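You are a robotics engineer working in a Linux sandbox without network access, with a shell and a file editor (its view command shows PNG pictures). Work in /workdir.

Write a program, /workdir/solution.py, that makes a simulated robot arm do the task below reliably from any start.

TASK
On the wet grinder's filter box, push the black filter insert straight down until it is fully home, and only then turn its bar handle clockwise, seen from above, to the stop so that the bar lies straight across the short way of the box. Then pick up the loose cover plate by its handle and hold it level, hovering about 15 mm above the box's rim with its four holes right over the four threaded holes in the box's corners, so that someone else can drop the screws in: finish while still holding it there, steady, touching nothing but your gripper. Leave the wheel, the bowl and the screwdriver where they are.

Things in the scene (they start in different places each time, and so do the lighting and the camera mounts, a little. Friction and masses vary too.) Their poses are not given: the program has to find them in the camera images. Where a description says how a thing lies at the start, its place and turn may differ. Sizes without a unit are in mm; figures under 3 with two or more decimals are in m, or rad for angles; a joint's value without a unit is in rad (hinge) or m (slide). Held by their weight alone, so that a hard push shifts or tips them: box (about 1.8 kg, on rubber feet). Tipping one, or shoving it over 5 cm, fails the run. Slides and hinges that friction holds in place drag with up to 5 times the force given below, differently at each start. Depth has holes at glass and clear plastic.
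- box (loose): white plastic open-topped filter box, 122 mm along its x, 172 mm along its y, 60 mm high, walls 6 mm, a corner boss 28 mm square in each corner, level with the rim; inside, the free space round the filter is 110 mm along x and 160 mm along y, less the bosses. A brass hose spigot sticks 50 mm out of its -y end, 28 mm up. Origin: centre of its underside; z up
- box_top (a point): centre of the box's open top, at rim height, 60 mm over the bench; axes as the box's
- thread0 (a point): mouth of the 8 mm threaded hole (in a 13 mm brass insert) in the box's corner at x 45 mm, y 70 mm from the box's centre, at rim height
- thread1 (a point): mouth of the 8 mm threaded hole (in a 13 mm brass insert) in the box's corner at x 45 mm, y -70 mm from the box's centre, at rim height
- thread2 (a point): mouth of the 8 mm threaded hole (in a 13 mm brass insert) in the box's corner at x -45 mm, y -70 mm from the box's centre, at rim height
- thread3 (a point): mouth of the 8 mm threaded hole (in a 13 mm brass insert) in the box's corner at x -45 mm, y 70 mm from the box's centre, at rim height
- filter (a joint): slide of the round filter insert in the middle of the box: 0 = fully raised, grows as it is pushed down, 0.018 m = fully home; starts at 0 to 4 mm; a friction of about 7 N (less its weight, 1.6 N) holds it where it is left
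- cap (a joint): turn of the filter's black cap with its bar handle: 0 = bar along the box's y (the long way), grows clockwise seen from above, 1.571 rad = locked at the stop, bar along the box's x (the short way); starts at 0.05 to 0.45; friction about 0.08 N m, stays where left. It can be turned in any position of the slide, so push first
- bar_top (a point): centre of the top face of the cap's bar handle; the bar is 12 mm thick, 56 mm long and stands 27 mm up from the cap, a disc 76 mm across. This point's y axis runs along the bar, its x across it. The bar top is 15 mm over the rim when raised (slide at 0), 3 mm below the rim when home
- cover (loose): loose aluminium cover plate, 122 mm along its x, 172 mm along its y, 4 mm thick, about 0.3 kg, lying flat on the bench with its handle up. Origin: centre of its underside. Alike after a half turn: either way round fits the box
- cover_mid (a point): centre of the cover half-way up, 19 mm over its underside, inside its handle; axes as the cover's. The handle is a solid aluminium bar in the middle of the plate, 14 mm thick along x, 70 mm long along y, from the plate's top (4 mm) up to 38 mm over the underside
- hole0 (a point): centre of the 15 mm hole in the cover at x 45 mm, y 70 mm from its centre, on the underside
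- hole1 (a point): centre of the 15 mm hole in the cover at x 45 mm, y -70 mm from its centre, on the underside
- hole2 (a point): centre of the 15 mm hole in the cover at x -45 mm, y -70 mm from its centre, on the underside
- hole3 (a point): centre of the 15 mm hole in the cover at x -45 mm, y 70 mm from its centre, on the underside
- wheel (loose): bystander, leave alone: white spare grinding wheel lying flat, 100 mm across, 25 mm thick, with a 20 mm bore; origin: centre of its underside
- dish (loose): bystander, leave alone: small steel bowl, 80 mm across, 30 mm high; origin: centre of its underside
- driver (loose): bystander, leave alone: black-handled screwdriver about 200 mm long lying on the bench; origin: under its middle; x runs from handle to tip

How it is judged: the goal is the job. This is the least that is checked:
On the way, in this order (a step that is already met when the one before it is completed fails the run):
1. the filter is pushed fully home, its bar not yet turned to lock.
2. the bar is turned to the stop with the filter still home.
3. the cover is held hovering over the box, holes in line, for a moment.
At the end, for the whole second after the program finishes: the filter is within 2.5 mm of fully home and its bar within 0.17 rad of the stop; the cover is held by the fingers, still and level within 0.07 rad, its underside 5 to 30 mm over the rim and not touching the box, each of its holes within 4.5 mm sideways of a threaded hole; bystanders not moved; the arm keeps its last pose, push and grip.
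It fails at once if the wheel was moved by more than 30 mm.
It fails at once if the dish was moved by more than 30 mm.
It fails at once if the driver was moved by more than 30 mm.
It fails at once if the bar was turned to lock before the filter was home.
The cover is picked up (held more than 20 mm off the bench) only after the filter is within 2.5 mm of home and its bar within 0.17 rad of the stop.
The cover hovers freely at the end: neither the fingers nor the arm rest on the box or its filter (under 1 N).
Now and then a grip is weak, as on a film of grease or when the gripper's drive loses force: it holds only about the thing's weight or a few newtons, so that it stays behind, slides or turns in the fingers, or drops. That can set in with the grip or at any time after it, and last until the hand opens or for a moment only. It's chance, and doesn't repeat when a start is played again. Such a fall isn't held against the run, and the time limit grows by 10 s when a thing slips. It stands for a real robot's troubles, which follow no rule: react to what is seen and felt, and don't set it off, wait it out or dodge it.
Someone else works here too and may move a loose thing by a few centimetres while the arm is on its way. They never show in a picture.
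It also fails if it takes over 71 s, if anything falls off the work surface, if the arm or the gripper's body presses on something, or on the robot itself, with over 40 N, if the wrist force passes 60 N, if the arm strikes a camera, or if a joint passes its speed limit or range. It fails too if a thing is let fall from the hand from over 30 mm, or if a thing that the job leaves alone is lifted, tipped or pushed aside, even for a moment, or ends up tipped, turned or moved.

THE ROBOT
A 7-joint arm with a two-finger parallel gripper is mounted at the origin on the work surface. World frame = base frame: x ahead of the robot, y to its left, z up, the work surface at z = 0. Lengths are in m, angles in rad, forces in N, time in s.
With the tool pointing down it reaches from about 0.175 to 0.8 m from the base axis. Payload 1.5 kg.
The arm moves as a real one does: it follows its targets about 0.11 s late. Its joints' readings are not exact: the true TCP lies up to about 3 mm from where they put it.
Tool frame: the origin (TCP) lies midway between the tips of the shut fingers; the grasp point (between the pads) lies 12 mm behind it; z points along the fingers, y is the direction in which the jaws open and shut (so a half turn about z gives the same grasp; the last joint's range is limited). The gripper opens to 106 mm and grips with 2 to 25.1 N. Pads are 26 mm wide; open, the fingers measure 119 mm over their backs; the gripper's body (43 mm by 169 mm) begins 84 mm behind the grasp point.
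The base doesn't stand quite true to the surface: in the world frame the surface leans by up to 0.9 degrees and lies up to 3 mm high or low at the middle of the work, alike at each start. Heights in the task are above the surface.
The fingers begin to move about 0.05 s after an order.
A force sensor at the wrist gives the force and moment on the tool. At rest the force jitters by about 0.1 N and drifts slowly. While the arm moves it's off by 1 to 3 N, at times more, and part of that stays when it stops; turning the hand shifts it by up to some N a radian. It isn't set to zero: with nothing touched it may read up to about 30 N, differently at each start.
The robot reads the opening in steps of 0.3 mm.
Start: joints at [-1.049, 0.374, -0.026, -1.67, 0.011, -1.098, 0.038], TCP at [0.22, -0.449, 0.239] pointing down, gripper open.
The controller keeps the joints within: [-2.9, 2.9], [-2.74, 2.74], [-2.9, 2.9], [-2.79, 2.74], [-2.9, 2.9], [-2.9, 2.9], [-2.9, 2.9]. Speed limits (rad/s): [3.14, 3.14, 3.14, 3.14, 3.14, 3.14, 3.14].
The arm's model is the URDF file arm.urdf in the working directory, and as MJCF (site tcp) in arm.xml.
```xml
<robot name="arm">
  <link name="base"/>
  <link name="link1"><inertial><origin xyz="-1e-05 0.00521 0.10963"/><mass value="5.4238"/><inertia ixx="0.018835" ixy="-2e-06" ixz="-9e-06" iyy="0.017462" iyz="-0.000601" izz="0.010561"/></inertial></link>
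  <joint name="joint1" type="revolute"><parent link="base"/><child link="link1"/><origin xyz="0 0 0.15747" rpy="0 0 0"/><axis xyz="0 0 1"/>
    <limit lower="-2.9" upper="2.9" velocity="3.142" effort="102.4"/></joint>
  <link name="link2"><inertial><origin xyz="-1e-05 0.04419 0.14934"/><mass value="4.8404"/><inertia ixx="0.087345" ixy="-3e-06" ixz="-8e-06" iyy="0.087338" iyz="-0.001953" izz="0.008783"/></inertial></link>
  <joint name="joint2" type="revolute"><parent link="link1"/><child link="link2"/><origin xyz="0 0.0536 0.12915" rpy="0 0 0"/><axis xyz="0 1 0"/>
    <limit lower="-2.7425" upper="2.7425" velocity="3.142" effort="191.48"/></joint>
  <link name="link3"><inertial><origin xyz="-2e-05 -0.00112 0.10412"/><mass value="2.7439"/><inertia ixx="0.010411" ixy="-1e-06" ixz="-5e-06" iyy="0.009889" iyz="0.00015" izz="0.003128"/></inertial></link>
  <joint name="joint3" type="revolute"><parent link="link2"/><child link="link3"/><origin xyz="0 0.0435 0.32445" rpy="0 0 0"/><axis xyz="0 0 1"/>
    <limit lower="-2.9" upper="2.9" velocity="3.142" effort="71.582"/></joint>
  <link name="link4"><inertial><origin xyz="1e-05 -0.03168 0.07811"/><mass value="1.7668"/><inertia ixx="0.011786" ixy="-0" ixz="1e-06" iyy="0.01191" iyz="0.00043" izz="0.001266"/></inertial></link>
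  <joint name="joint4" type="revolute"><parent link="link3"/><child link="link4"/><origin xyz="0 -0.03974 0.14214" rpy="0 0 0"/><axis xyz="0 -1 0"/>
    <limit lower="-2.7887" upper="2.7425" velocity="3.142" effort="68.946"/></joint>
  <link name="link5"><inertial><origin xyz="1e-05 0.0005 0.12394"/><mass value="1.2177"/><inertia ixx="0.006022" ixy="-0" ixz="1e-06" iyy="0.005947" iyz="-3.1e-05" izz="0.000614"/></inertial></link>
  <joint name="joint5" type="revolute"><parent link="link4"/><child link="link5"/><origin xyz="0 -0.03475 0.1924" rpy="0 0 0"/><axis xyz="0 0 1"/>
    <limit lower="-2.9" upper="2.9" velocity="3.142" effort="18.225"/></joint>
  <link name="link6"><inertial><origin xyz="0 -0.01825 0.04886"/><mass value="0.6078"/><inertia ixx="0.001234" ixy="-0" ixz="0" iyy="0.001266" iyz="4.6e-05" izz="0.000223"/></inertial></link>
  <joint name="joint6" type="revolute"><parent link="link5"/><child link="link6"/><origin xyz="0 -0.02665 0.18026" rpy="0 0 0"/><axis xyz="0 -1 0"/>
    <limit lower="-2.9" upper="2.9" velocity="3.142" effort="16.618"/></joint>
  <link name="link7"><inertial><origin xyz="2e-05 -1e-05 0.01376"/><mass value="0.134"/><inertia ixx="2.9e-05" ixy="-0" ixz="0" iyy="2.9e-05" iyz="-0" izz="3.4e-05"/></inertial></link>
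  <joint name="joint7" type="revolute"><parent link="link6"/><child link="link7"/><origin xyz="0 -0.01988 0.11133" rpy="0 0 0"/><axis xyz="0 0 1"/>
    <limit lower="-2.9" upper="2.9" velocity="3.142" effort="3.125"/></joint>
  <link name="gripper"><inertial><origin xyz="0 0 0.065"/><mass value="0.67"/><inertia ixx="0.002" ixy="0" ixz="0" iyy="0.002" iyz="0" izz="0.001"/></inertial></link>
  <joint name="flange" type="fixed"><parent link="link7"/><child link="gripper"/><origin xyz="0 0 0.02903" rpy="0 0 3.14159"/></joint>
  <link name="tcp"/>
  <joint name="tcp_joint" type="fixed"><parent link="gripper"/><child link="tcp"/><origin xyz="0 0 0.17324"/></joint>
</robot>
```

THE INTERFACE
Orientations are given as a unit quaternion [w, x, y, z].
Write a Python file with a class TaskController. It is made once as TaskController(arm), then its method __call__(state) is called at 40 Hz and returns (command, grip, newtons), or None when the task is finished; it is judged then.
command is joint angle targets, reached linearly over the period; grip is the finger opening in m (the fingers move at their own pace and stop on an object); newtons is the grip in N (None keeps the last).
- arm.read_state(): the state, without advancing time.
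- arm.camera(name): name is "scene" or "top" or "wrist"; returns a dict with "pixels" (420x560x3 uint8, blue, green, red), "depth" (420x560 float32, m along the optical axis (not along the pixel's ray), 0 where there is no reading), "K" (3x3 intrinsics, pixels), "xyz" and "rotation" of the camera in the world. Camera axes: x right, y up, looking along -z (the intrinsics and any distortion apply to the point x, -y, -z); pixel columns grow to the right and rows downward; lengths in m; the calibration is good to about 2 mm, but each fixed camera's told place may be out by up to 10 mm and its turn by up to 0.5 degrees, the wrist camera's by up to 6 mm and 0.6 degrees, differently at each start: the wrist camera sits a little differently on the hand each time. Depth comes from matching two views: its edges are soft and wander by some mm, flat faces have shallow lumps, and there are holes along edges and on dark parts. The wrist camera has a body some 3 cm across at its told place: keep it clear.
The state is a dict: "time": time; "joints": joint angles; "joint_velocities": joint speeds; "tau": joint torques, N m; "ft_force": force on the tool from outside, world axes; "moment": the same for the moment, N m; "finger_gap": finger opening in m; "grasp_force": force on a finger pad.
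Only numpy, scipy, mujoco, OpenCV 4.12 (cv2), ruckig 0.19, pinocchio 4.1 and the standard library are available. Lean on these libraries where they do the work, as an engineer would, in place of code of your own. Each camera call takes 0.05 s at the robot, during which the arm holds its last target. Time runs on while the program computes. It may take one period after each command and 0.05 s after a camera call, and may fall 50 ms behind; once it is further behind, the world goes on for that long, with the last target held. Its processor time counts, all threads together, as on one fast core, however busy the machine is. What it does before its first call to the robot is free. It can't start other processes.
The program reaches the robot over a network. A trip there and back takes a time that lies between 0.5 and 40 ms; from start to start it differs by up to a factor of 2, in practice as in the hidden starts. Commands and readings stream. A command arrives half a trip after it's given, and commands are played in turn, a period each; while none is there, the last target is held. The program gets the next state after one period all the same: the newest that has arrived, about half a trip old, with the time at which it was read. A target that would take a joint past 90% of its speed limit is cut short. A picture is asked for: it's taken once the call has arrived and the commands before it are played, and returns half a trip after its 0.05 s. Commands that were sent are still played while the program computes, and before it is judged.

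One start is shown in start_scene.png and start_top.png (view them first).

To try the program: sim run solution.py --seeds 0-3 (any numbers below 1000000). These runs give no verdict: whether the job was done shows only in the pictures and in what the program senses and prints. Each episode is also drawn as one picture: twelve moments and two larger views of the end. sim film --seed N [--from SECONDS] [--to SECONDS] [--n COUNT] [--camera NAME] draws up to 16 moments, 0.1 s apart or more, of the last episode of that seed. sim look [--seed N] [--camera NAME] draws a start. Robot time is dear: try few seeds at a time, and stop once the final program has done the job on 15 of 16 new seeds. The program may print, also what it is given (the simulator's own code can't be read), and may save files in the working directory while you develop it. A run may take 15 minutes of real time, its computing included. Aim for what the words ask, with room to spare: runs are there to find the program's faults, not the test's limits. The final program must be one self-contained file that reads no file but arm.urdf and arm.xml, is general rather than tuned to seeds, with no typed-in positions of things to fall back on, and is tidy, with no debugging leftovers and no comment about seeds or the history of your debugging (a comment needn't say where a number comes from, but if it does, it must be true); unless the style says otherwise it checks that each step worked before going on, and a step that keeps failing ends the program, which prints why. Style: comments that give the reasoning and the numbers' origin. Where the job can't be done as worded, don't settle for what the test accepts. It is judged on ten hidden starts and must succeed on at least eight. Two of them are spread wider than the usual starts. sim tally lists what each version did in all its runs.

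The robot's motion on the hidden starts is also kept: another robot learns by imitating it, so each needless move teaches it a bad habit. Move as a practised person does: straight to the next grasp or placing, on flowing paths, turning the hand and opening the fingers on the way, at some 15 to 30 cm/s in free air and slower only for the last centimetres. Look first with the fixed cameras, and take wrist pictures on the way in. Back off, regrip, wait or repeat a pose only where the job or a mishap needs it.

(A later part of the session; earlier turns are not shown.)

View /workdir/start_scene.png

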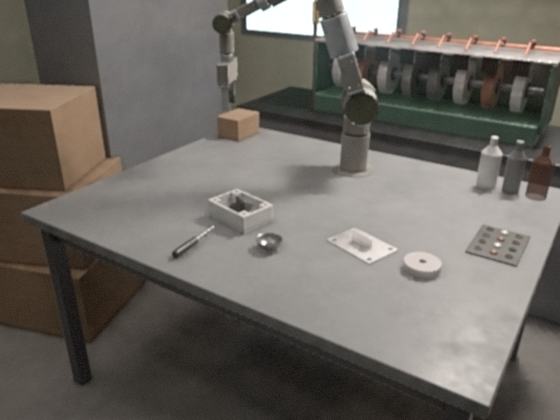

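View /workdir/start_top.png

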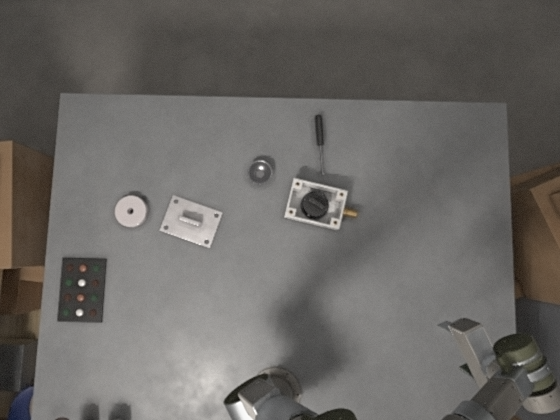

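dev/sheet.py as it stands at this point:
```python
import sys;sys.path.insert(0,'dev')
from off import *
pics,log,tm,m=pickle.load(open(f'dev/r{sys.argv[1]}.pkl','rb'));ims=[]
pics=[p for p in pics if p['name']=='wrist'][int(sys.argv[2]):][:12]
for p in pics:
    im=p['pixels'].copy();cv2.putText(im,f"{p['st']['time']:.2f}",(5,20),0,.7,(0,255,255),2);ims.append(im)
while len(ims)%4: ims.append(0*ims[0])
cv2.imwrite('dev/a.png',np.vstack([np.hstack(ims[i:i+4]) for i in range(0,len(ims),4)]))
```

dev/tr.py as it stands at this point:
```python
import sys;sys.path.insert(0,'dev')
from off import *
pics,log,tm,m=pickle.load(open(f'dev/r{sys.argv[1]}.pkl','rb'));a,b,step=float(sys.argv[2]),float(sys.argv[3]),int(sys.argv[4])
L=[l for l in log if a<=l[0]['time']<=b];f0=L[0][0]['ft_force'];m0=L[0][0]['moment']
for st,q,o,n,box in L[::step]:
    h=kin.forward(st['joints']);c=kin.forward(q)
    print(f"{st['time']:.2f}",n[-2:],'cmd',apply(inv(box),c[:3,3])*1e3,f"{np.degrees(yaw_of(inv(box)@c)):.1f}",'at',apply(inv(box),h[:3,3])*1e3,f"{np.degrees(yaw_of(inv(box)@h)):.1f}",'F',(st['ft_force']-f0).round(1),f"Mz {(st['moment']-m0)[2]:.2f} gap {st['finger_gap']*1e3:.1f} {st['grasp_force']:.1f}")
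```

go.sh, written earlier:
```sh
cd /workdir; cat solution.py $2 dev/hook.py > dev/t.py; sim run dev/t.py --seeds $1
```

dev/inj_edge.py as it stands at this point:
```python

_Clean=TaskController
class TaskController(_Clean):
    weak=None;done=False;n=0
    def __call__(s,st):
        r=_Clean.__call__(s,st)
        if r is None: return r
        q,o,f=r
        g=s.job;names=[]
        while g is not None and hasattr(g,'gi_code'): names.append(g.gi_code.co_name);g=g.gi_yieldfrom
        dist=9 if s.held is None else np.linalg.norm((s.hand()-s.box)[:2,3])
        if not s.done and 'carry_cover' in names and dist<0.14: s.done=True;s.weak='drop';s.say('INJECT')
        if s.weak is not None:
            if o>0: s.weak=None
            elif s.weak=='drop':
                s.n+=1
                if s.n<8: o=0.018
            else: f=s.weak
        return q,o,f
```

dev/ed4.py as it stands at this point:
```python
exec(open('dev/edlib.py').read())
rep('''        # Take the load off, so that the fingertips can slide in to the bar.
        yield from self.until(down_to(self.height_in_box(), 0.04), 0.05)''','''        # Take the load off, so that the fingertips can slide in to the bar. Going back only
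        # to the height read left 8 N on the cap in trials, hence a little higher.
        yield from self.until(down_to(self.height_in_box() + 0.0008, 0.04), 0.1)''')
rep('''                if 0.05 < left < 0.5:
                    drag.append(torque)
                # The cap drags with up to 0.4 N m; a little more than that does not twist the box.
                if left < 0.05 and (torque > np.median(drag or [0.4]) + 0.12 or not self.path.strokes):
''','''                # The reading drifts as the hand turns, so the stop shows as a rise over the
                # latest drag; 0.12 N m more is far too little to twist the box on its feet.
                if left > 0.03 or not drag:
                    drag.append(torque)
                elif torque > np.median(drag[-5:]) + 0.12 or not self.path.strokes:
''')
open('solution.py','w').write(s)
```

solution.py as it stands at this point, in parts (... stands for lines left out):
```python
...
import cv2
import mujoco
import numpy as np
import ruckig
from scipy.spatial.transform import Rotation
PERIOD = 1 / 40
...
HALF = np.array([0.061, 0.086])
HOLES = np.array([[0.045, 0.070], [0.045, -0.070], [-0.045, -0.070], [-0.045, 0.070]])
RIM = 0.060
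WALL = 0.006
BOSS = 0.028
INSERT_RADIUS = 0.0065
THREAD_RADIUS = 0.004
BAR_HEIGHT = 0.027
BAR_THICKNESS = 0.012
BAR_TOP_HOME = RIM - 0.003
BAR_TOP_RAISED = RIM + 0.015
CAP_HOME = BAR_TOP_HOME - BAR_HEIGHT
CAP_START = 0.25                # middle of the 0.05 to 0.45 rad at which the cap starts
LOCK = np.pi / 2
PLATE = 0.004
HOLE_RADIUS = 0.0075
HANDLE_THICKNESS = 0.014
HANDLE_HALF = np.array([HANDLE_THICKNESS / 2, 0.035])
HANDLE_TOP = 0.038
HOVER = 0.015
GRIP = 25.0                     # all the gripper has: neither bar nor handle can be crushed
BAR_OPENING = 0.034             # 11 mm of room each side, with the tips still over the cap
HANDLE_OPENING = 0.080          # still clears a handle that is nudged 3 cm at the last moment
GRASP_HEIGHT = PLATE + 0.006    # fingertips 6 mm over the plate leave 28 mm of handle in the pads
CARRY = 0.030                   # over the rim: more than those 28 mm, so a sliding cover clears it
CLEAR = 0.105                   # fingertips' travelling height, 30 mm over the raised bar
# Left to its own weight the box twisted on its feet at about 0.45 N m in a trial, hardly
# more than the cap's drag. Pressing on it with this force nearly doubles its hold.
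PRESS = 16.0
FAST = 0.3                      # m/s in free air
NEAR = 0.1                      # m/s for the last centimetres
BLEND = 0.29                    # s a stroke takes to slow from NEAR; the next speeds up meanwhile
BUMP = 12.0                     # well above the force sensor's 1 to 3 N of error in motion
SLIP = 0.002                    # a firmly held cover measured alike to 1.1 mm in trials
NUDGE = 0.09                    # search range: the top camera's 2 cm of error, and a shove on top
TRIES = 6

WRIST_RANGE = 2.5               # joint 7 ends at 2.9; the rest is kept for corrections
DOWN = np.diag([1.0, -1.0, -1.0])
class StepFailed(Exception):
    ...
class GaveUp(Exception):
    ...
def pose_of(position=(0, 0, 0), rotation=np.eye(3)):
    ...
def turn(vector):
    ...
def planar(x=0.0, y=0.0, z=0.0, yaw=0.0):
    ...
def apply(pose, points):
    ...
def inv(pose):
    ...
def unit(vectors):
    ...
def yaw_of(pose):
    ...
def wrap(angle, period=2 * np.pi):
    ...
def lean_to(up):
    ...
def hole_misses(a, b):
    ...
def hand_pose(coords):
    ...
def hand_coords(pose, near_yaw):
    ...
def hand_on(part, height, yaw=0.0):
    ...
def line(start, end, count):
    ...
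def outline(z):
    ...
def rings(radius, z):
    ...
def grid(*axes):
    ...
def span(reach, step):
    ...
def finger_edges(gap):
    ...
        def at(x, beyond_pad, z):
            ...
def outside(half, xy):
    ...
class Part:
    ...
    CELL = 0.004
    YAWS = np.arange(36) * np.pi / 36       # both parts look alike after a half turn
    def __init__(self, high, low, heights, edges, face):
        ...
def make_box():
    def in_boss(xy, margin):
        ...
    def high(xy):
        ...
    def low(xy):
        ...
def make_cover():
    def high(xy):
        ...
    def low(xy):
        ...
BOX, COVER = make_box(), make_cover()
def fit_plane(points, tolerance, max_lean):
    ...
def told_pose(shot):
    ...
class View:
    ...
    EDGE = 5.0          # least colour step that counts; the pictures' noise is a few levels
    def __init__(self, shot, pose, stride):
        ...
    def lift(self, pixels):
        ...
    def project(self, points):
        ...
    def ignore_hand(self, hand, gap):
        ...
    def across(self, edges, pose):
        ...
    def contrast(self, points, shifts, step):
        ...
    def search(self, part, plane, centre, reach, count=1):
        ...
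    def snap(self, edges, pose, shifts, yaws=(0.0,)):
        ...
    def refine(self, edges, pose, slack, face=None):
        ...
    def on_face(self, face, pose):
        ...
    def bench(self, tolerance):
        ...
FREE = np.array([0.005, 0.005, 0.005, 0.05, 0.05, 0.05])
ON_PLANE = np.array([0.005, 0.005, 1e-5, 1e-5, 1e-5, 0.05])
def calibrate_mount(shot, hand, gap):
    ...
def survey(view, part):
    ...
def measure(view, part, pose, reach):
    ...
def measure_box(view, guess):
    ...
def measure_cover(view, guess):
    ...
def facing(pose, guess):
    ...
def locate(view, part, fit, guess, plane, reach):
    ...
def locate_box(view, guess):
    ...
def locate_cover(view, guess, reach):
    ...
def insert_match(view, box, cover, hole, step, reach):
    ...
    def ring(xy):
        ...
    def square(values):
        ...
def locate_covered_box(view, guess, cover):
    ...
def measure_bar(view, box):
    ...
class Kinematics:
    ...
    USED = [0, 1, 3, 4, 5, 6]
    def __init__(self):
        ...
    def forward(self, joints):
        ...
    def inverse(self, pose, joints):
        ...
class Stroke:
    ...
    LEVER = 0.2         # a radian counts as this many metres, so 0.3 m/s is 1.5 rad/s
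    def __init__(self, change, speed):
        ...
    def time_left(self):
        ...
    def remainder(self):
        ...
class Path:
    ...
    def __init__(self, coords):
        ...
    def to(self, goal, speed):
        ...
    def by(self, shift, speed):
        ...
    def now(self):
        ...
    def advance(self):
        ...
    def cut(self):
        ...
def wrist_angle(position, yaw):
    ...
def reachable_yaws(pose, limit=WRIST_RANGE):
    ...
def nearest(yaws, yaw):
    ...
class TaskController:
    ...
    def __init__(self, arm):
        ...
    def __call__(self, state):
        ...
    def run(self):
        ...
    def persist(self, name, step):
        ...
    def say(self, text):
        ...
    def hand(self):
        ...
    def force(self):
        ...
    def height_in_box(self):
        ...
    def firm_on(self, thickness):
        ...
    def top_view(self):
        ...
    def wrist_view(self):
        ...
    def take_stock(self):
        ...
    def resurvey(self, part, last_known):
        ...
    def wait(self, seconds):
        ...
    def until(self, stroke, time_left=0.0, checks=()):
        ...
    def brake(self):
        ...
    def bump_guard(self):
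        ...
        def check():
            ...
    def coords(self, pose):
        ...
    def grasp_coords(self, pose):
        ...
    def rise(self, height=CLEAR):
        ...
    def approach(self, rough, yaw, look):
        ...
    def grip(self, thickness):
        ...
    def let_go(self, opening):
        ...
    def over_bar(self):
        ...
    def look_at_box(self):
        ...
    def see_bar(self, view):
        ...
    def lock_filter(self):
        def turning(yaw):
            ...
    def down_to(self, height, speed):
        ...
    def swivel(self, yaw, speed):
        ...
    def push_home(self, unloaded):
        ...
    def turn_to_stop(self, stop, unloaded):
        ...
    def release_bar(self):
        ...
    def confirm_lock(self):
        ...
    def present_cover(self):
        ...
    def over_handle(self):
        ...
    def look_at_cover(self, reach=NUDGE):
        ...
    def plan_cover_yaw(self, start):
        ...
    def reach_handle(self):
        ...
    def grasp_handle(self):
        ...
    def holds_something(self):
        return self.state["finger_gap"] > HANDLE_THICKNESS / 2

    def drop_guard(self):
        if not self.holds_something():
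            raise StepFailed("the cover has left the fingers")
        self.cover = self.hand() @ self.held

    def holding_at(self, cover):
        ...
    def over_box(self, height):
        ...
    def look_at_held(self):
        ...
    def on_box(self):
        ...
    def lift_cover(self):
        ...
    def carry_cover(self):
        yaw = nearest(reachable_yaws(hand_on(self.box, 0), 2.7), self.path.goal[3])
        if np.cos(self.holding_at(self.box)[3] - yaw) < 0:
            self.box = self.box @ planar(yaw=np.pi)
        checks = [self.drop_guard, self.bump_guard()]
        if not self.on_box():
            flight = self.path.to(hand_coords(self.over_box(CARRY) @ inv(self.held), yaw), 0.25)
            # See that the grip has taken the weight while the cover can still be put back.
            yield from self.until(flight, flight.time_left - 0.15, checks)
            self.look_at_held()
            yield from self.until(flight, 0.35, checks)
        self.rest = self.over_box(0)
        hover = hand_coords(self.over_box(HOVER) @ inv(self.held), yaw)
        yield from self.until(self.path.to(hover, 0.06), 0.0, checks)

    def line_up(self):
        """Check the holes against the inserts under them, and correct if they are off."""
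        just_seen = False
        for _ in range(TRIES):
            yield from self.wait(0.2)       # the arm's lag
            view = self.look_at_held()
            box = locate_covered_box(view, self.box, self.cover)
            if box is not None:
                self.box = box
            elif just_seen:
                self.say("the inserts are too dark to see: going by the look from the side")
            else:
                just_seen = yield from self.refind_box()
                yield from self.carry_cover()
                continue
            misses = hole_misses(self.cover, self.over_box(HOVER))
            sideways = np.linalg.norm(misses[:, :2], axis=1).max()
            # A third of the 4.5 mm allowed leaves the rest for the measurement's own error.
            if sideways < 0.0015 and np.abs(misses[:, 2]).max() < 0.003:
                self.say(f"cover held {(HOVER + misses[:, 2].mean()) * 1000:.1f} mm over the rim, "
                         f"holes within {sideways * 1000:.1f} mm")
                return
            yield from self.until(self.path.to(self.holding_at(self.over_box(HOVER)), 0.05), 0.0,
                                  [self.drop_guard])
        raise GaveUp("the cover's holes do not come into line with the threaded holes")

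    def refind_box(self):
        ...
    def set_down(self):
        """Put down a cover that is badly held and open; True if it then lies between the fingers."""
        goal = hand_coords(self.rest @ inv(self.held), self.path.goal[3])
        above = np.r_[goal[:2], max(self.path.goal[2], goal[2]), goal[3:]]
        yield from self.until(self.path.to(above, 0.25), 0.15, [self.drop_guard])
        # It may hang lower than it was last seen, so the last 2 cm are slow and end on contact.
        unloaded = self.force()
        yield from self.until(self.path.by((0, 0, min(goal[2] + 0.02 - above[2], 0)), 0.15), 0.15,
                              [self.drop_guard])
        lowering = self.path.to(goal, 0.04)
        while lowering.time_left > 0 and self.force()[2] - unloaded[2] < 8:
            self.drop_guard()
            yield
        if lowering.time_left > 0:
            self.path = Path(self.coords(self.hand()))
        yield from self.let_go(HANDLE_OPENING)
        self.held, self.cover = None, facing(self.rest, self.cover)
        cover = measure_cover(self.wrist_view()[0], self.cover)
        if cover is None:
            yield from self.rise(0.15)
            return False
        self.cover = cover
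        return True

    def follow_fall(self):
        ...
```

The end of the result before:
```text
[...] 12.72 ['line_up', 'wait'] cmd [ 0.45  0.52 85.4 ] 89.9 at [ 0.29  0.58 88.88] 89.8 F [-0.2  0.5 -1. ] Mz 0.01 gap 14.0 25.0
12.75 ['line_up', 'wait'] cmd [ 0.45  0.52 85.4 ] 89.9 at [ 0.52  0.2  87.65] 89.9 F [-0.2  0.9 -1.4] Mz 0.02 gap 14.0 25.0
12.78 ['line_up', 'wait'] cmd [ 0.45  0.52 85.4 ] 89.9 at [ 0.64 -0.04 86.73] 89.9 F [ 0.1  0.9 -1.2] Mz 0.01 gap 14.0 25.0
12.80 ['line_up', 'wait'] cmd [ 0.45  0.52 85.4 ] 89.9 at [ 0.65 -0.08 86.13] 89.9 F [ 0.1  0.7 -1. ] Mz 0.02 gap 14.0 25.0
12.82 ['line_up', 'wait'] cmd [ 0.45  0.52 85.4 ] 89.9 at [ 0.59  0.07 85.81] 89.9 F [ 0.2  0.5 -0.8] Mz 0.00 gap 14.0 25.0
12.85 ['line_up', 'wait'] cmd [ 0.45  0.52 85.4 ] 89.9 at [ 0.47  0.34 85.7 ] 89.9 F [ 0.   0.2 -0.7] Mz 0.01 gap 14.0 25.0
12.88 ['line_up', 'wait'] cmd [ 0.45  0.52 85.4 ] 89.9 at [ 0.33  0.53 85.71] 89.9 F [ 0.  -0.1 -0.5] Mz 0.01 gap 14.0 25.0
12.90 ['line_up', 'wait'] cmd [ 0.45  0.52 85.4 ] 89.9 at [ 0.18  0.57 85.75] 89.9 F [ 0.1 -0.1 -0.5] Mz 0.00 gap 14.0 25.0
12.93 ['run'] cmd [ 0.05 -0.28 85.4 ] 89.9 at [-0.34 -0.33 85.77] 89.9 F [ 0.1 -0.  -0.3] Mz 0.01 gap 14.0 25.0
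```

```bash
cd /workdir; sed 's/dist<0.14/dist<0.105/' dev/inj_edge.py > dev/inj_edge2.py; sed 's/dist<0.14/dist<0.07/' dev/inj_edge.py > dev/inj_edge3.py; sed "s/dist<0.14/dist<0.2/; s/s.weak='drop';s.say/s.weak=2.0;s.say/" dev/inj_edge.py > dev/inj_weak.py
for k in bar:11 edge2:13 edge3:18 weak:19; do bash dev/go.sh ${k#*:} dev/inj_${k%:*}.py; done
```

```text
seed 11: ran (17.75 s, 0.11 s of it while the program computed)
  peaks (forces smoothed over 0.04 s; joint_speed as a share of its limit): {'wrist_N': 18.67, 'joint_speed': 0.45}
  printed:
      4.9 s  filter home, felt at 14 N
      4.9 s  INJECT
      5.3 s  the fingers do not hold the bar: regripping
      7.6 s  filter home, felt at 7 N
      9.8 s  filter locked: bar at 1.58 rad, 3.9 mm below the rim
     16.3 s  cover held 15.2 mm over the rim, holes within 0.3 mm
    log 26
seed 11 drawn, picture: /workdir/pics/film_36_11.png
1 run
seed 13: ran (18.27 s, 0.28 s of it while the program computed)
  peaks (forces smoothed over 0.04 s; joint_speed as a share of its limit): {'wrist_N': 26.25, 'joint_speed': 0.57}; upsets: ['cover was moved 32 mm at 7.8 s']
  printed:
      4.3 s  filter home, felt at 17 N
      6.4 s  filter locked: bar at 1.57 rad, 3.8 mm below the rim
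     12.1 s  INJECT
     12.4 s  holding the cover over the box: the cover has left the fingers
     16.9 s  cover held 15.4 mm over the rim, holes within 1.4 mm
    log 27
seed 13 drawn, picture: /workdir/pics/film_37_13.png
1 run
seed 18: ran (18.62 s, 0.29 s of it while the program computed)
  peaks (forces smoothed over 0.04 s; joint_speed as a share of its limit): {'wrist_N': 41.95, 'joint_speed': 0.45}; upsets: ['cover was moved 35 mm at 8.1 s']
  printed:
      4.3 s  filter home, felt at 19 N
      6.5 s  filter locked: bar at 1.58 rad, 3.6 mm below the rim
     12.6 s  INJECT
     12.9 s  holding the cover over the box: the cover has left the fingers
     17.2 s  cover held 15.5 mm over the rim, holes within 1.3 mm
    log 28
seed 18 drawn, picture: /workdir/pics/film_38_18.png
1 run
seed 19: ran (17.88 s, 0.15 s of it while the program computed)
  peaks (forces smoothed over 0.04 s; joint_speed as a share of its limit): {'wrist_N': 24.9, 'joint_speed': 0.45}
  printed:
      4.5 s  filter home, felt at 19 N
      6.5 s  filter locked: bar at 1.57 rad, 3.5 mm below the rim
     13.0 s  INJECT
     14.2 s  holding the cover over the box: the grip has gone weak
     16.4 s  cover held 14.9 mm over the rim, holes within 0.8 mm
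    log 29
seed 19 drawn, picture: /workdir/pics/film_39_19.png
1 run
```

```bash
cd /workdir; python3 dev/sheet.py 27 6; cp dev/a.png dev/b.png; python3 dev/sheet.py 28 6;  python3 -c "
import cv2,numpy as np
cv2.imwrite('dev/a.png',np.vstack([cv2.imread('dev/b.png'),cv2.imread('dev/a.png')]))"; python3 dev/tr.py 28 12.55 17.2 4 | cut -c1-190; python3 dev/tr.py 26 5.2 7.8 4 | cut -c1-190
```

View /workdir/dev/a.png

```text
12.56 ['carry_cover', 'until'] cmd [  9.49 -36.46 100.58] -91.4 at [ 19.25 -74.6  101.22] -93.0 F [0. 0. 0.] Mz 0.00 gap 14.0 25.0
12.66 ['carry_cover', 'until'] cmd [  4.35 -17.22 100.62] -90.6 at [ 13.86 -50.16 101.6 ] -92.1 F [0.3 0.4 0.5] Mz -0.02 gap 14.0 25.0
12.76 ['carry_cover', 'until'] cmd [ 1.2  -5.44 98.1 ] -90.2 at [  6.48 -27.24 103.  ] -91.3 F [ 0.5 -0.   4. ] Mz -0.03 gap 17.4 0.0
12.86 ['carry_cover', 'until'] cmd [ 0.01 -1.02 92.41] -90.0 at [  2.26 -10.06 102.29] -90.8 F [ 1.2 -0.9  4.2] Mz -0.02 gap 17.2 0.0
12.96 ['persist', 'brake'] cmd [-0.11 -0.58 87.59] -90.0 at [ 0.04 -1.07 98.22] -90.4 F [0.4 0.  4.6] Mz -0.02 gap 3.7 0.0
13.06 ['persist', 'brake'] cmd [-0.11 -0.59 86.34] -90.0 at [-0.39 -0.05 97.12] -90.1 F [-5.7  5.5 35.6] Mz -0.00 gap 0.5 15.6
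13.16 ['follow_fall', 'until'] cmd [-0.1  -0.6  86.39] -90.0 at [-0.44 -0.04 97.  ] -90.0 F [-8.3  7.  44.4] Mz -0.00 gap 0.5 20.0
13.26 ['follow_fall', 'until'] cmd [ 0.   -0.84 89.08] -90.0 at [-2.22 -0.06 97.05] -90.0 F [-5.6  5.5 42. ] Mz -0.02 gap 4.2 18.6
13.36 ['follow_fall', 'until'] cmd [ 0.35 -1.64 97.99] -90.0 at [-11.26  -0.17  97.64] -89.9 F [ 5.9 -0.7 26.4] Mz -0.05 gap 23.0 11.2
13.46 ['follow_fall', 'until'] cmd [  0.84  -2.75 110.27] -90.0 at [-7.99  0.3  97.95] -90.0 F [ 3.8 -0.8  9. ] Mz -0.07 gap 44.6 2.2
13.56 ['follow_fall', 'until'] cmd [  1.26  -3.72 120.96] -90.0 at [  1.14  -0.65 101.94] -90.1 F [0.7 0.7 3.2] Mz -0.01 gap 67.1 0.0
13.66 ['follow_fall', 'until'] cmd [  1.45  -4.15 125.72] -90.0 at [  0.89  -1.94 114.8 ] -90.1 F [0.8 0.6 4.4] Mz -0.01 gap 78.4 0.0
13.76 ['follow_fall', 'until'] cmd [  1.47  -4.2  126.25] -90.0 at [  0.76  -3.37 123.67] -90.1 F [0.5 0.5 4.6] Mz -0.01 gap 79.7 0.0
14.03 ['follow_fall', 'until'] cmd [  2.09  -4.61 126.47] -90.3 at [  1.72  -3.99 126.1 ] -90.0 F [0.6 0.6 4.1] Mz -0.01 gap 80.0 0.0
14.12 ['follow_fall', 'until'] cmd [  6.42  -7.46 128.04] -91.9 at [  1.72  -4.06 126.07] -90.1 F [0.5 0.2 4.1] Mz -0.03 gap 80.0 0.0
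14.22 ['follow_fall', 'until'] cmd [ 15.17 -13.22 131.21] -95.2 at [  2.64  -5.18 127.04] -91.0 F [ 1.1 -0.3  3.7] Mz -0.01 gap 80.0 0.0
14.32 ['grasp_handle', 'until'] cmd [ 24.9  -19.63 134.72] -98.9 at [  9.12  -9.19 129.25] -93.4 F [0.4 0.3 3.9] Mz 0.00 gap 80.0 0.0
14.61 ['grasp_handle', 'until'] cmd [ 31.86 -24.22 135.62] -101.6 at [ 21.92 -17.87 134.33] -98.2 F [0.6 0.2 3.9] Mz 0.02 gap 80.0 0.0
14.71 ['grasp_handle', 'until'] cmd [ 34.02 -25.66 129.5 ] -102.4 at [ 27.84 -21.1  135.06] -100.2 F [-0.6  0.2  4.1] Mz 0.03 gap 80.0 0.0
14.81 ['grasp_handle', 'until'] cmd [ 34.16 -25.77 119.69] -102.5 at [ 31.35 -25.16 134.31] -101.7 F [0.2 0.8 4.8] Mz 0.04 gap 80.0 0.0
14.91 ['grasp_handle', 'until'] cmd [ 34.22 -25.83 109.69] -102.5 at [ 32.86 -25.66 126.92] -102.3 F [0.4 0.4 4. ] Mz 0.04 gap 80.0 0.0
15.01 ['grasp_handle', 'until'] cmd [ 34.27 -25.89  99.69] -102.5 at [ 33.8  -25.77 116.06] -102.4 F [-0.   0.4  3.6] Mz 0.05 gap 80.0 0.0
15.11 ['grasp_handle', 'until'] cmd [ 34.33 -25.95  89.69] -102.5 at [ 33.99 -25.75 105.68] -102.5 F [0.3 0.1 4.5] Mz 0.03 gap 80.0 0.0
15.21 ['grasp_handle', 'until'] cmd [ 34.38 -26.    79.78] -102.6 at [ 34.1  -25.95  95.61] -102.6 F [0.5 0.4 4.3] Mz 0.04 gap 80.0 0.0
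15.31 ['grasp_handle', 'until'] cmd [ 34.42 -26.04  72.38] -102.6 at [ 34.17 -26.1   85.63] -102.6 F [0.6 0.5 4. ] Mz 0.04 gap 80.0 0.0
15.41 ['grasp_handle', 'grip'] cmd [ 34.44 -26.06  70.35] -102.6 at [ 34.56 -26.21  76.31] -102.6 F [0.2 0.4 3.5] Mz 0.03 gap 80.0 0.0
15.51 ['grasp_handle', 'grip'] cmd [ 34.44 -26.06  70.32] -102.6 at [ 34.96 -26.19  70.99] -102.6 F [0.2 0.8 3.8] Mz 0.04 gap 67.8 0.0
15.61 ['grasp_handle', 'grip'] cmd [ 34.44 -26.06  70.32] -102.6 at [ 34.33 -26.19  70.46] -102.6 F [0.4 0.5 4.2] Mz 0.04 gap 46.7 0.0
15.71 ['grasp_handle', 'grip'] cmd [ 34.44 -26.06  70.32] -102.6 at [ 34.21 -26.11  70.43] -102.6 F [0.4 0.5 4.1] Mz 0.04 gap 24.6 0.0
15.89 ['lift_cover', 'until'] cmd [ 34.44 -26.06  70.67] -102.6 at [ 34.04 -26.19  70.43] -102.6 F [0.3 0.7 4.6] Mz 0.05 gap 14.0 25.0
15.99 ['lift_cover', 'until'] cmd [ 34.48 -26.09  74.74] -102.6 at [ 34.04 -26.19  70.44] -102.6 F [0.4 0.8 4.2] Mz 0.01 gap 14.0 25.0
16.09 ['lift_cover', 'until'] cmd [ 34.58 -26.16  84.04] -102.6 at [ 35.   -26.16  70.7 ] -102.6 F [1.3 0.7 0.5] Mz 0.01 gap 14.0 25.0
16.19 ['carry_cover', 'until'] cmd [ 34.41 -26.02  94.14] -102.5 at [ 38.58 -25.8   75.73] -102.6 F [-0.5  0.9 -0.3] Mz 0.04 gap 14.0 25.0
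16.29 ['carry_cover', 'until'] cmd [ 31.19 -23.61 100.1 ] -101.3 at [ 35.62 -26.27  87.3 ] -102.6 F [1.4 0.6 0.7] Mz 0.03 gap 14.0 25.0
16.48 ['carry_cover', 'until'] cmd [ 22.77 -17.34 101.  ] -98.3 at [ 31.95 -25.33  99.53] -101.7 F [0.9 0.4 0.9] Mz 0.02 gap 14.0 25.0
16.57 ['carry_cover', 'until'] cmd [ 12.27  -9.51 100.73] -94.5 at [ 29.59 -22.64 100.92] -99.8 F [-0.6  1.1  1.2] Mz 0.02 gap 14.0 25.0
16.68 ['carry_cover', 'until'] cmd [ 3.69 -3.1  98.  ] -91.4 at [ 18.78 -15.05 101.7 ] -96.7 F [0.3 0.5 1.2] Mz 0.00 gap 14.0 25.0
16.77 ['carry_cover', 'until'] cmd [ 0.23 -0.5  92.22] -90.2 at [  9.12  -7.46 100.29] -93.4 F [ 0.5 -0.1  0.4] Mz -0.02 gap 14.0 25.0
16.88 ['carry_cover', 'until'] cmd [-0.08 -0.25 87.04] -90.1 at [ 2.39 -1.74 96.15] -91.2 F [ 1.  -0.4  1. ] Mz -0.02 gap 14.0 25.0
16.98 ['carry_cover', 'until'] cmd [-0.08 -0.25 85.62] -90.1 at [ 1.   -0.29 90.07] -90.4 F [-0.5  0.9  0.6] Mz -0.04 gap 14.0 25.0
17.07 ['line_up', 'wait'] cmd [-0.08 -0.25 85.62] -90.1 at [-0.6  -0.82 86.92] -90.1 F [1.  0.7 0.7] Mz -0.03 gap 14.0 25.0
17.18 ['line_up', 'wait'] cmd [-0.08 -0.25 85.62] -90.1 at [-0.24 -0.22 86.18] -90.1 F [0.5 0.4 0.9] Mz -0.03 gap 14.0 25.0
5.22 ['lock_filter', 'turn_to_stop'] cmd [-0.    0.   25.22] -107.3 at [-0.05 -0.65 28.69] -102.0 F [0. 0. 0.] Mz 0.00 gap 12.7 10.8
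5.32 ['lock_filter', 'turn_to_stop'] cmd [-0.    0.   25.17] -113.4 at [-0.18 -0.36 28.69] -104.4 F [-0.2 -0.2 -0.4] Mz 0.06 gap 14.0 11.0
5.42 ['lock_filter', 'brake'] cmd [-0.    0.   25.16] -118.7 at [-0.08  0.19 28.68] -108.9 F [-0.7 -1.   0.9] Mz 0.10 gap 15.8 11.7
5.52 ['lock_filter', 'brake'] cmd [-0.   -0.   25.16] -120.1 at [ 0.22  0.91 28.66] -114.5 F [-1.5 -1.3  2.2] Mz 0.14 gap 18.0 12.5
5.62 ['release_bar', 'until'] cmd [ 0.02  0.06 25.4 ] -119.9 at [ 0.5   1.28 28.66] -118.2 F [-2.3 -1.6  2.6] Mz 0.17 gap 18.7 13.4
5.72 ['release_bar', 'until'] cmd [ 0.12  0.39 26.81] -118.5 at [ 0.51  1.28 28.66] -119.3 F [-2.2 -1.9  2.6] Mz 0.18 gap 18.7 13.4
5.82 ['release_bar', 'until'] cmd [ 0.26  0.83 28.67] -116.7 at [ 0.52  1.28 28.67] -119.1 F [-1.3 -1.9  1.9] Mz 0.04 gap 18.7 12.2
5.92 ['release_bar', 'let_go'] cmd [ 0.33  1.04 29.6 ] -115.8 at [ 0.59  0.99 28.75] -117.9 F [ 1.3 -1.3 -5.1] Mz -0.14 gap 18.5 6.7
6.02 ['release_bar', 'let_go'] cmd [ 0.33  1.06 29.66] -115.7 at [ 0.6   0.82 28.86] -116.2 F [  3.1  -1.  -10.6] Mz 0.08 gap 16.9 8.9
6.21 ['lock_filter', 'until'] cmd [ 0.33  1.06 29.66] -115.7 at [-0.06  1.06 29.01] -115.7 F [  5.3  -2.  -13.4] Mz -0.14 gap 33.3 0.7
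6.31 ['lock_filter', 'until'] cmd [ 0.33  1.06 29.66] -114.9 at [ 0.42  0.9  29.07] -115.7 F [  4.8  -1.3 -14.7] Mz -0.15 gap 34.1 0.0
6.41 ['lock_filter', 'until'] cmd [ 0.33  1.06 29.66] -112.3 at [ 0.56  0.97 29.19] -115.4 F [  4.7  -1.4 -14.6] Mz -0.16 gap 34.1 0.0
6.51 ['lock_filter', 'until'] cmd [ 0.33  1.06 29.66] -108.8 at [ 0.59  0.84 29.39] -114.0 F [  4.4  -1.2 -14.9] Mz -0.16 gap 34.1 0.0
6.61 ['lock_filter', 'until'] cmd [ 0.33  1.06 29.66] -105.6 at [ 0.56  0.84 29.45] -111.1 F [  4.4  -1.2 -14.6] Mz -0.17 gap 34.1 0.0
6.71 ['lock_filter', 'until'] cmd [ 0.33  1.06 29.66] -104.2 at [ 0.57  0.82 29.45] -107.8 F [  5.   -1.2 -15.3] Mz -0.17 gap 34.1 0.0
6.81 ['lock_filter', 'until'] cmd [ 0.33  1.06 29.66] -104.0 at [ 0.56  0.83 29.45] -105.3 F [  4.8  -0.8 -14.9] Mz -0.16 gap 34.1 0.0
6.91 ['lock_filter', 'grip'] cmd [ 0.33  1.06 29.66] -104.0 at [ 0.61  0.85 29.45] -104.3 F [  4.9  -1.3 -14.6] Mz -0.15 gap 34.1 0.0
7.01 ['lock_filter', 'grip'] cmd [ 0.33  1.06 29.66] -104.0 at [ 0.51  1.03 29.45] -104.1 F [  4.6  -1.2 -14.8] Mz -0.14 gap 23.5 0.0
7.11 ['lock_filter', 'push_home'] cmd [ 0.33  1.06 29.76] -104.0 at [ 0.69  1.03 29.54] -104.0 F [  4.4  -1.3 -14.9] Mz -0.12 gap 11.9 25.0
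7.21 ['lock_filter', 'push_home'] cmd [ 0.33  1.06 29.98] -104.0 at [ 0.68  1.03 29.54] -104.0 F [  4.4  -1.2 -14.7] Mz -0.12 gap 11.9 25.0
7.31 ['lock_filter', 'push_home'] cmd [ 0.33  1.06 28.8 ] -104.0 at [ 0.69  1.04 29.56] -104.0 F [  4.8  -1.1 -16.5] Mz -0.11 gap 11.9 25.0
7.41 ['lock_filter', 'push_home'] cmd [ 0.33  1.06 27.6 ] -104.0 at [ 0.69  1.04 29.56] -104.0 F [  4.8  -1.1 -16.6] Mz -0.13 gap 11.9 25.0
7.51 ['lock_filter', 'push_home'] cmd [ 0.33  1.06 26.4 ] -104.0 at [ 0.66  1.03 29.53] -104.0 F [  3.4  -0.9 -12.8] Mz -0.13 gap 11.9 25.0
7.61 ['lock_filter', 'turn_to_stop'] cmd [ 0.33  1.06 25.72] -104.0 at [ 0.62  1.02 29.45] -104.0 F [ 1.2 -0.7 -5.9] Mz -0.11 gap 11.9 25.0
7.71 ['lock_filter', 'turn_to_stop'] cmd [ 0.33  1.06 25.58] -104.8 at [ 0.59  1.01 29.4 ] -104.0 F [ 0.  -0.5 -1. ] Mz -0.10 gap 11.9 25.0
```

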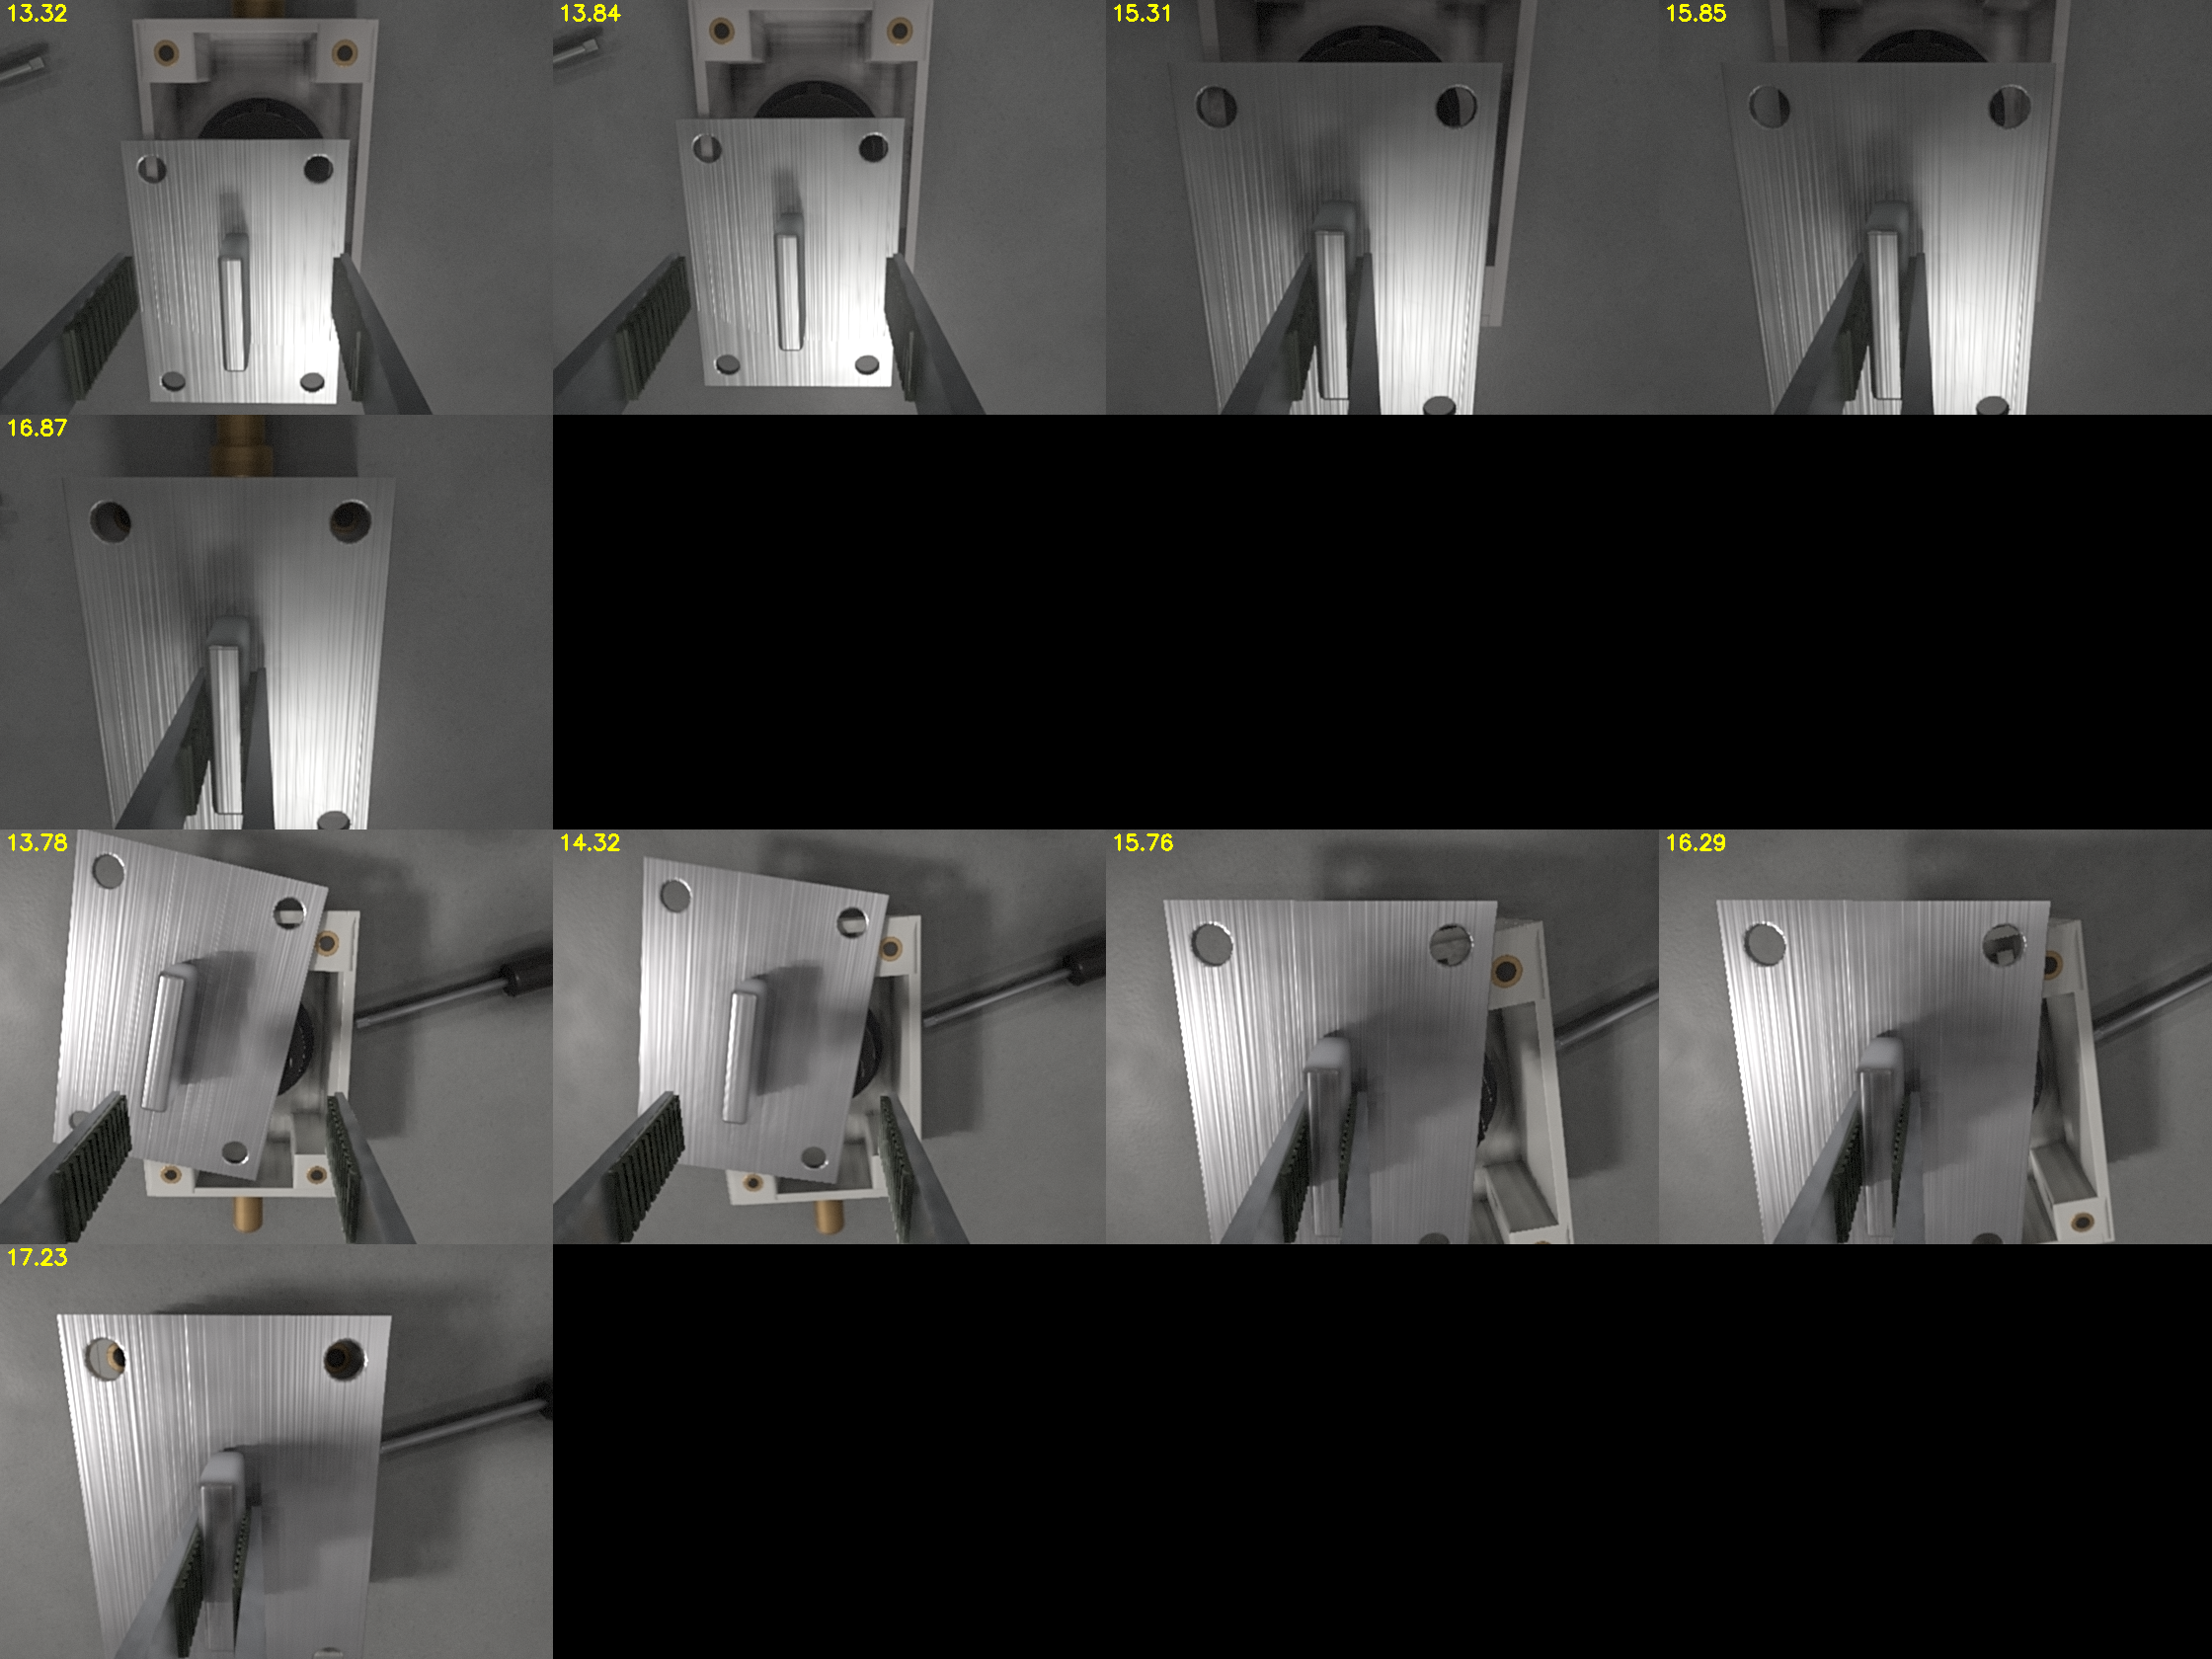

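```bash
cd /workdir; cat > dev/ed7.py <<'E'
exec(open('dev/edlib.py').read())
rep("BLEND = 0.29 ","GENTLE = 0.03                   # m/s where a touch is possible: the lag then adds about 25 N\nBLEND = 0.29 ")
rep('["finger_gap"] > HANDLE_THICKNESS / 2','["finger_gap"] > HANDLE_THICKNESS - 0.003')
rep('''        if not self.holds_something():
            raise StepFailed("the cover has left the fingers")
''','''        if not self.holds_something():
            # Stop dead: over the box, the shut fingers would come down on the fallen handle.
            self.path.cut()
            raise StepFailed("the cover has left the fingers")
''')
rep("yield from self.until(flight, 0.35, checks)","yield from self.until(flight, 0.5, checks)")
rep("self.path.to(hover, 0.06)","self.path.to(hover, GENTLE)")
rep("self.path.to(self.holding_at(self.over_box(HOVER)), 0.05), 0.0,\n                                  [self.drop_guard])","self.path.to(self.holding_at(self.over_box(HOVER)), GENTLE), 0.0,\n                                  [self.drop_guard, self.bump_guard()])")
rep("lowering = self.path.to(goal, 0.04)","lowering = self.path.to(goal, GENTLE)")
open('solution.py','w').write(s)
E
python3 dev/ed7.py; sed 's/dist<0.14/dist<0.125/' dev/inj_edge.py > dev/inj_edge4.py; bash dev/go.sh 18 dev/inj_edge3.py; bash dev/go.sh 13,20,21 dev/inj_edge4.py
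```

```text
seed 18: ran (18.7 s, 0.29 s of it while the program computed)
  peaks (forces smoothed over 0.04 s; joint_speed as a share of its limit): {'wrist_N': 25.13, 'joint_speed': 0.45}; upsets: ['cover was moved 35 mm at 8.1 s']
  printed:
      4.3 s  filter home, felt at 19 N
      6.5 s  filter locked: bar at 1.58 rad, 3.6 mm below the rim
     12.6 s  INJECT
     12.9 s  holding the cover over the box: the hand ran into something
     12.9 s  holding the cover over the box: the cover has left the fingers
     17.3 s  cover held 14.4 mm over the rim, holes within 1.3 mm
    log 30
seed 18 drawn, picture: /workdir/pics/film_40_18.png
1 run
seed 13: ran (19.78 s, 0.18 s of it while the program computed)
  peaks (forces smoothed over 0.04 s; joint_speed as a share of its limit): {'wrist_N': 26.94, 'joint_speed': 0.57}; upsets: ['cover was moved 32 mm at 7.8 s']
  printed:
      4.3 s  filter home, felt at 18 N
      6.5 s  filter locked: bar at 1.57 rad, 3.8 mm below the rim
     12.1 s  INJECT
     12.4 s  holding the cover over the box: the cover has left the fingers
     18.3 s  cover held 15.1 mm over the rim, holes within 1.5 mm
    log 32
seed 20: ran (18.96 s, 0.32 s of it while the program computed)
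  peaks (forces smoothed over 0.04 s; joint_speed as a share of its limit): {'wrist_N': 21.56, 'joint_speed': 0.45}; upsets: ['cover was moved 26 mm at 8.2 s']
  printed:
      4.4 s  filter home, felt at 15 N
      6.5 s  filter locked: bar at 1.56 rad, 3.6 mm below the rim
     12.9 s  INJECT
     13.3 s  holding the cover over the box: the cover has left the fingers
     17.5 s  cover held 15.6 mm over the rim, holes within 1.2 mm
    log 33
seed 21: ran (19.57 s, 0.36 s of it while the program computed)
  peaks (forces smoothed over 0.04 s; joint_speed as a share of its limit): {'wrist_N': 26.24, 'joint_speed': 0.45}
  printed:
      5.5 s  filter home, felt at 19 N
      7.8 s  filter locked: bar at 1.57 rad, 3.7 mm below the rim
     13.5 s  INJECT
     13.8 s  holding the cover over the box: the cover has left the fingers
     18.1 s  cover held 15.6 mm over the rim, holes within 1.2 mm
    log 31
seed 13 drawn, picture: /workdir/pics/film_43_13.png
seed 20 drawn, picture: /workdir/pics/film_43_20.png
seed 21 drawn, picture: /workdir/pics/film_43_21.png
3 run
```

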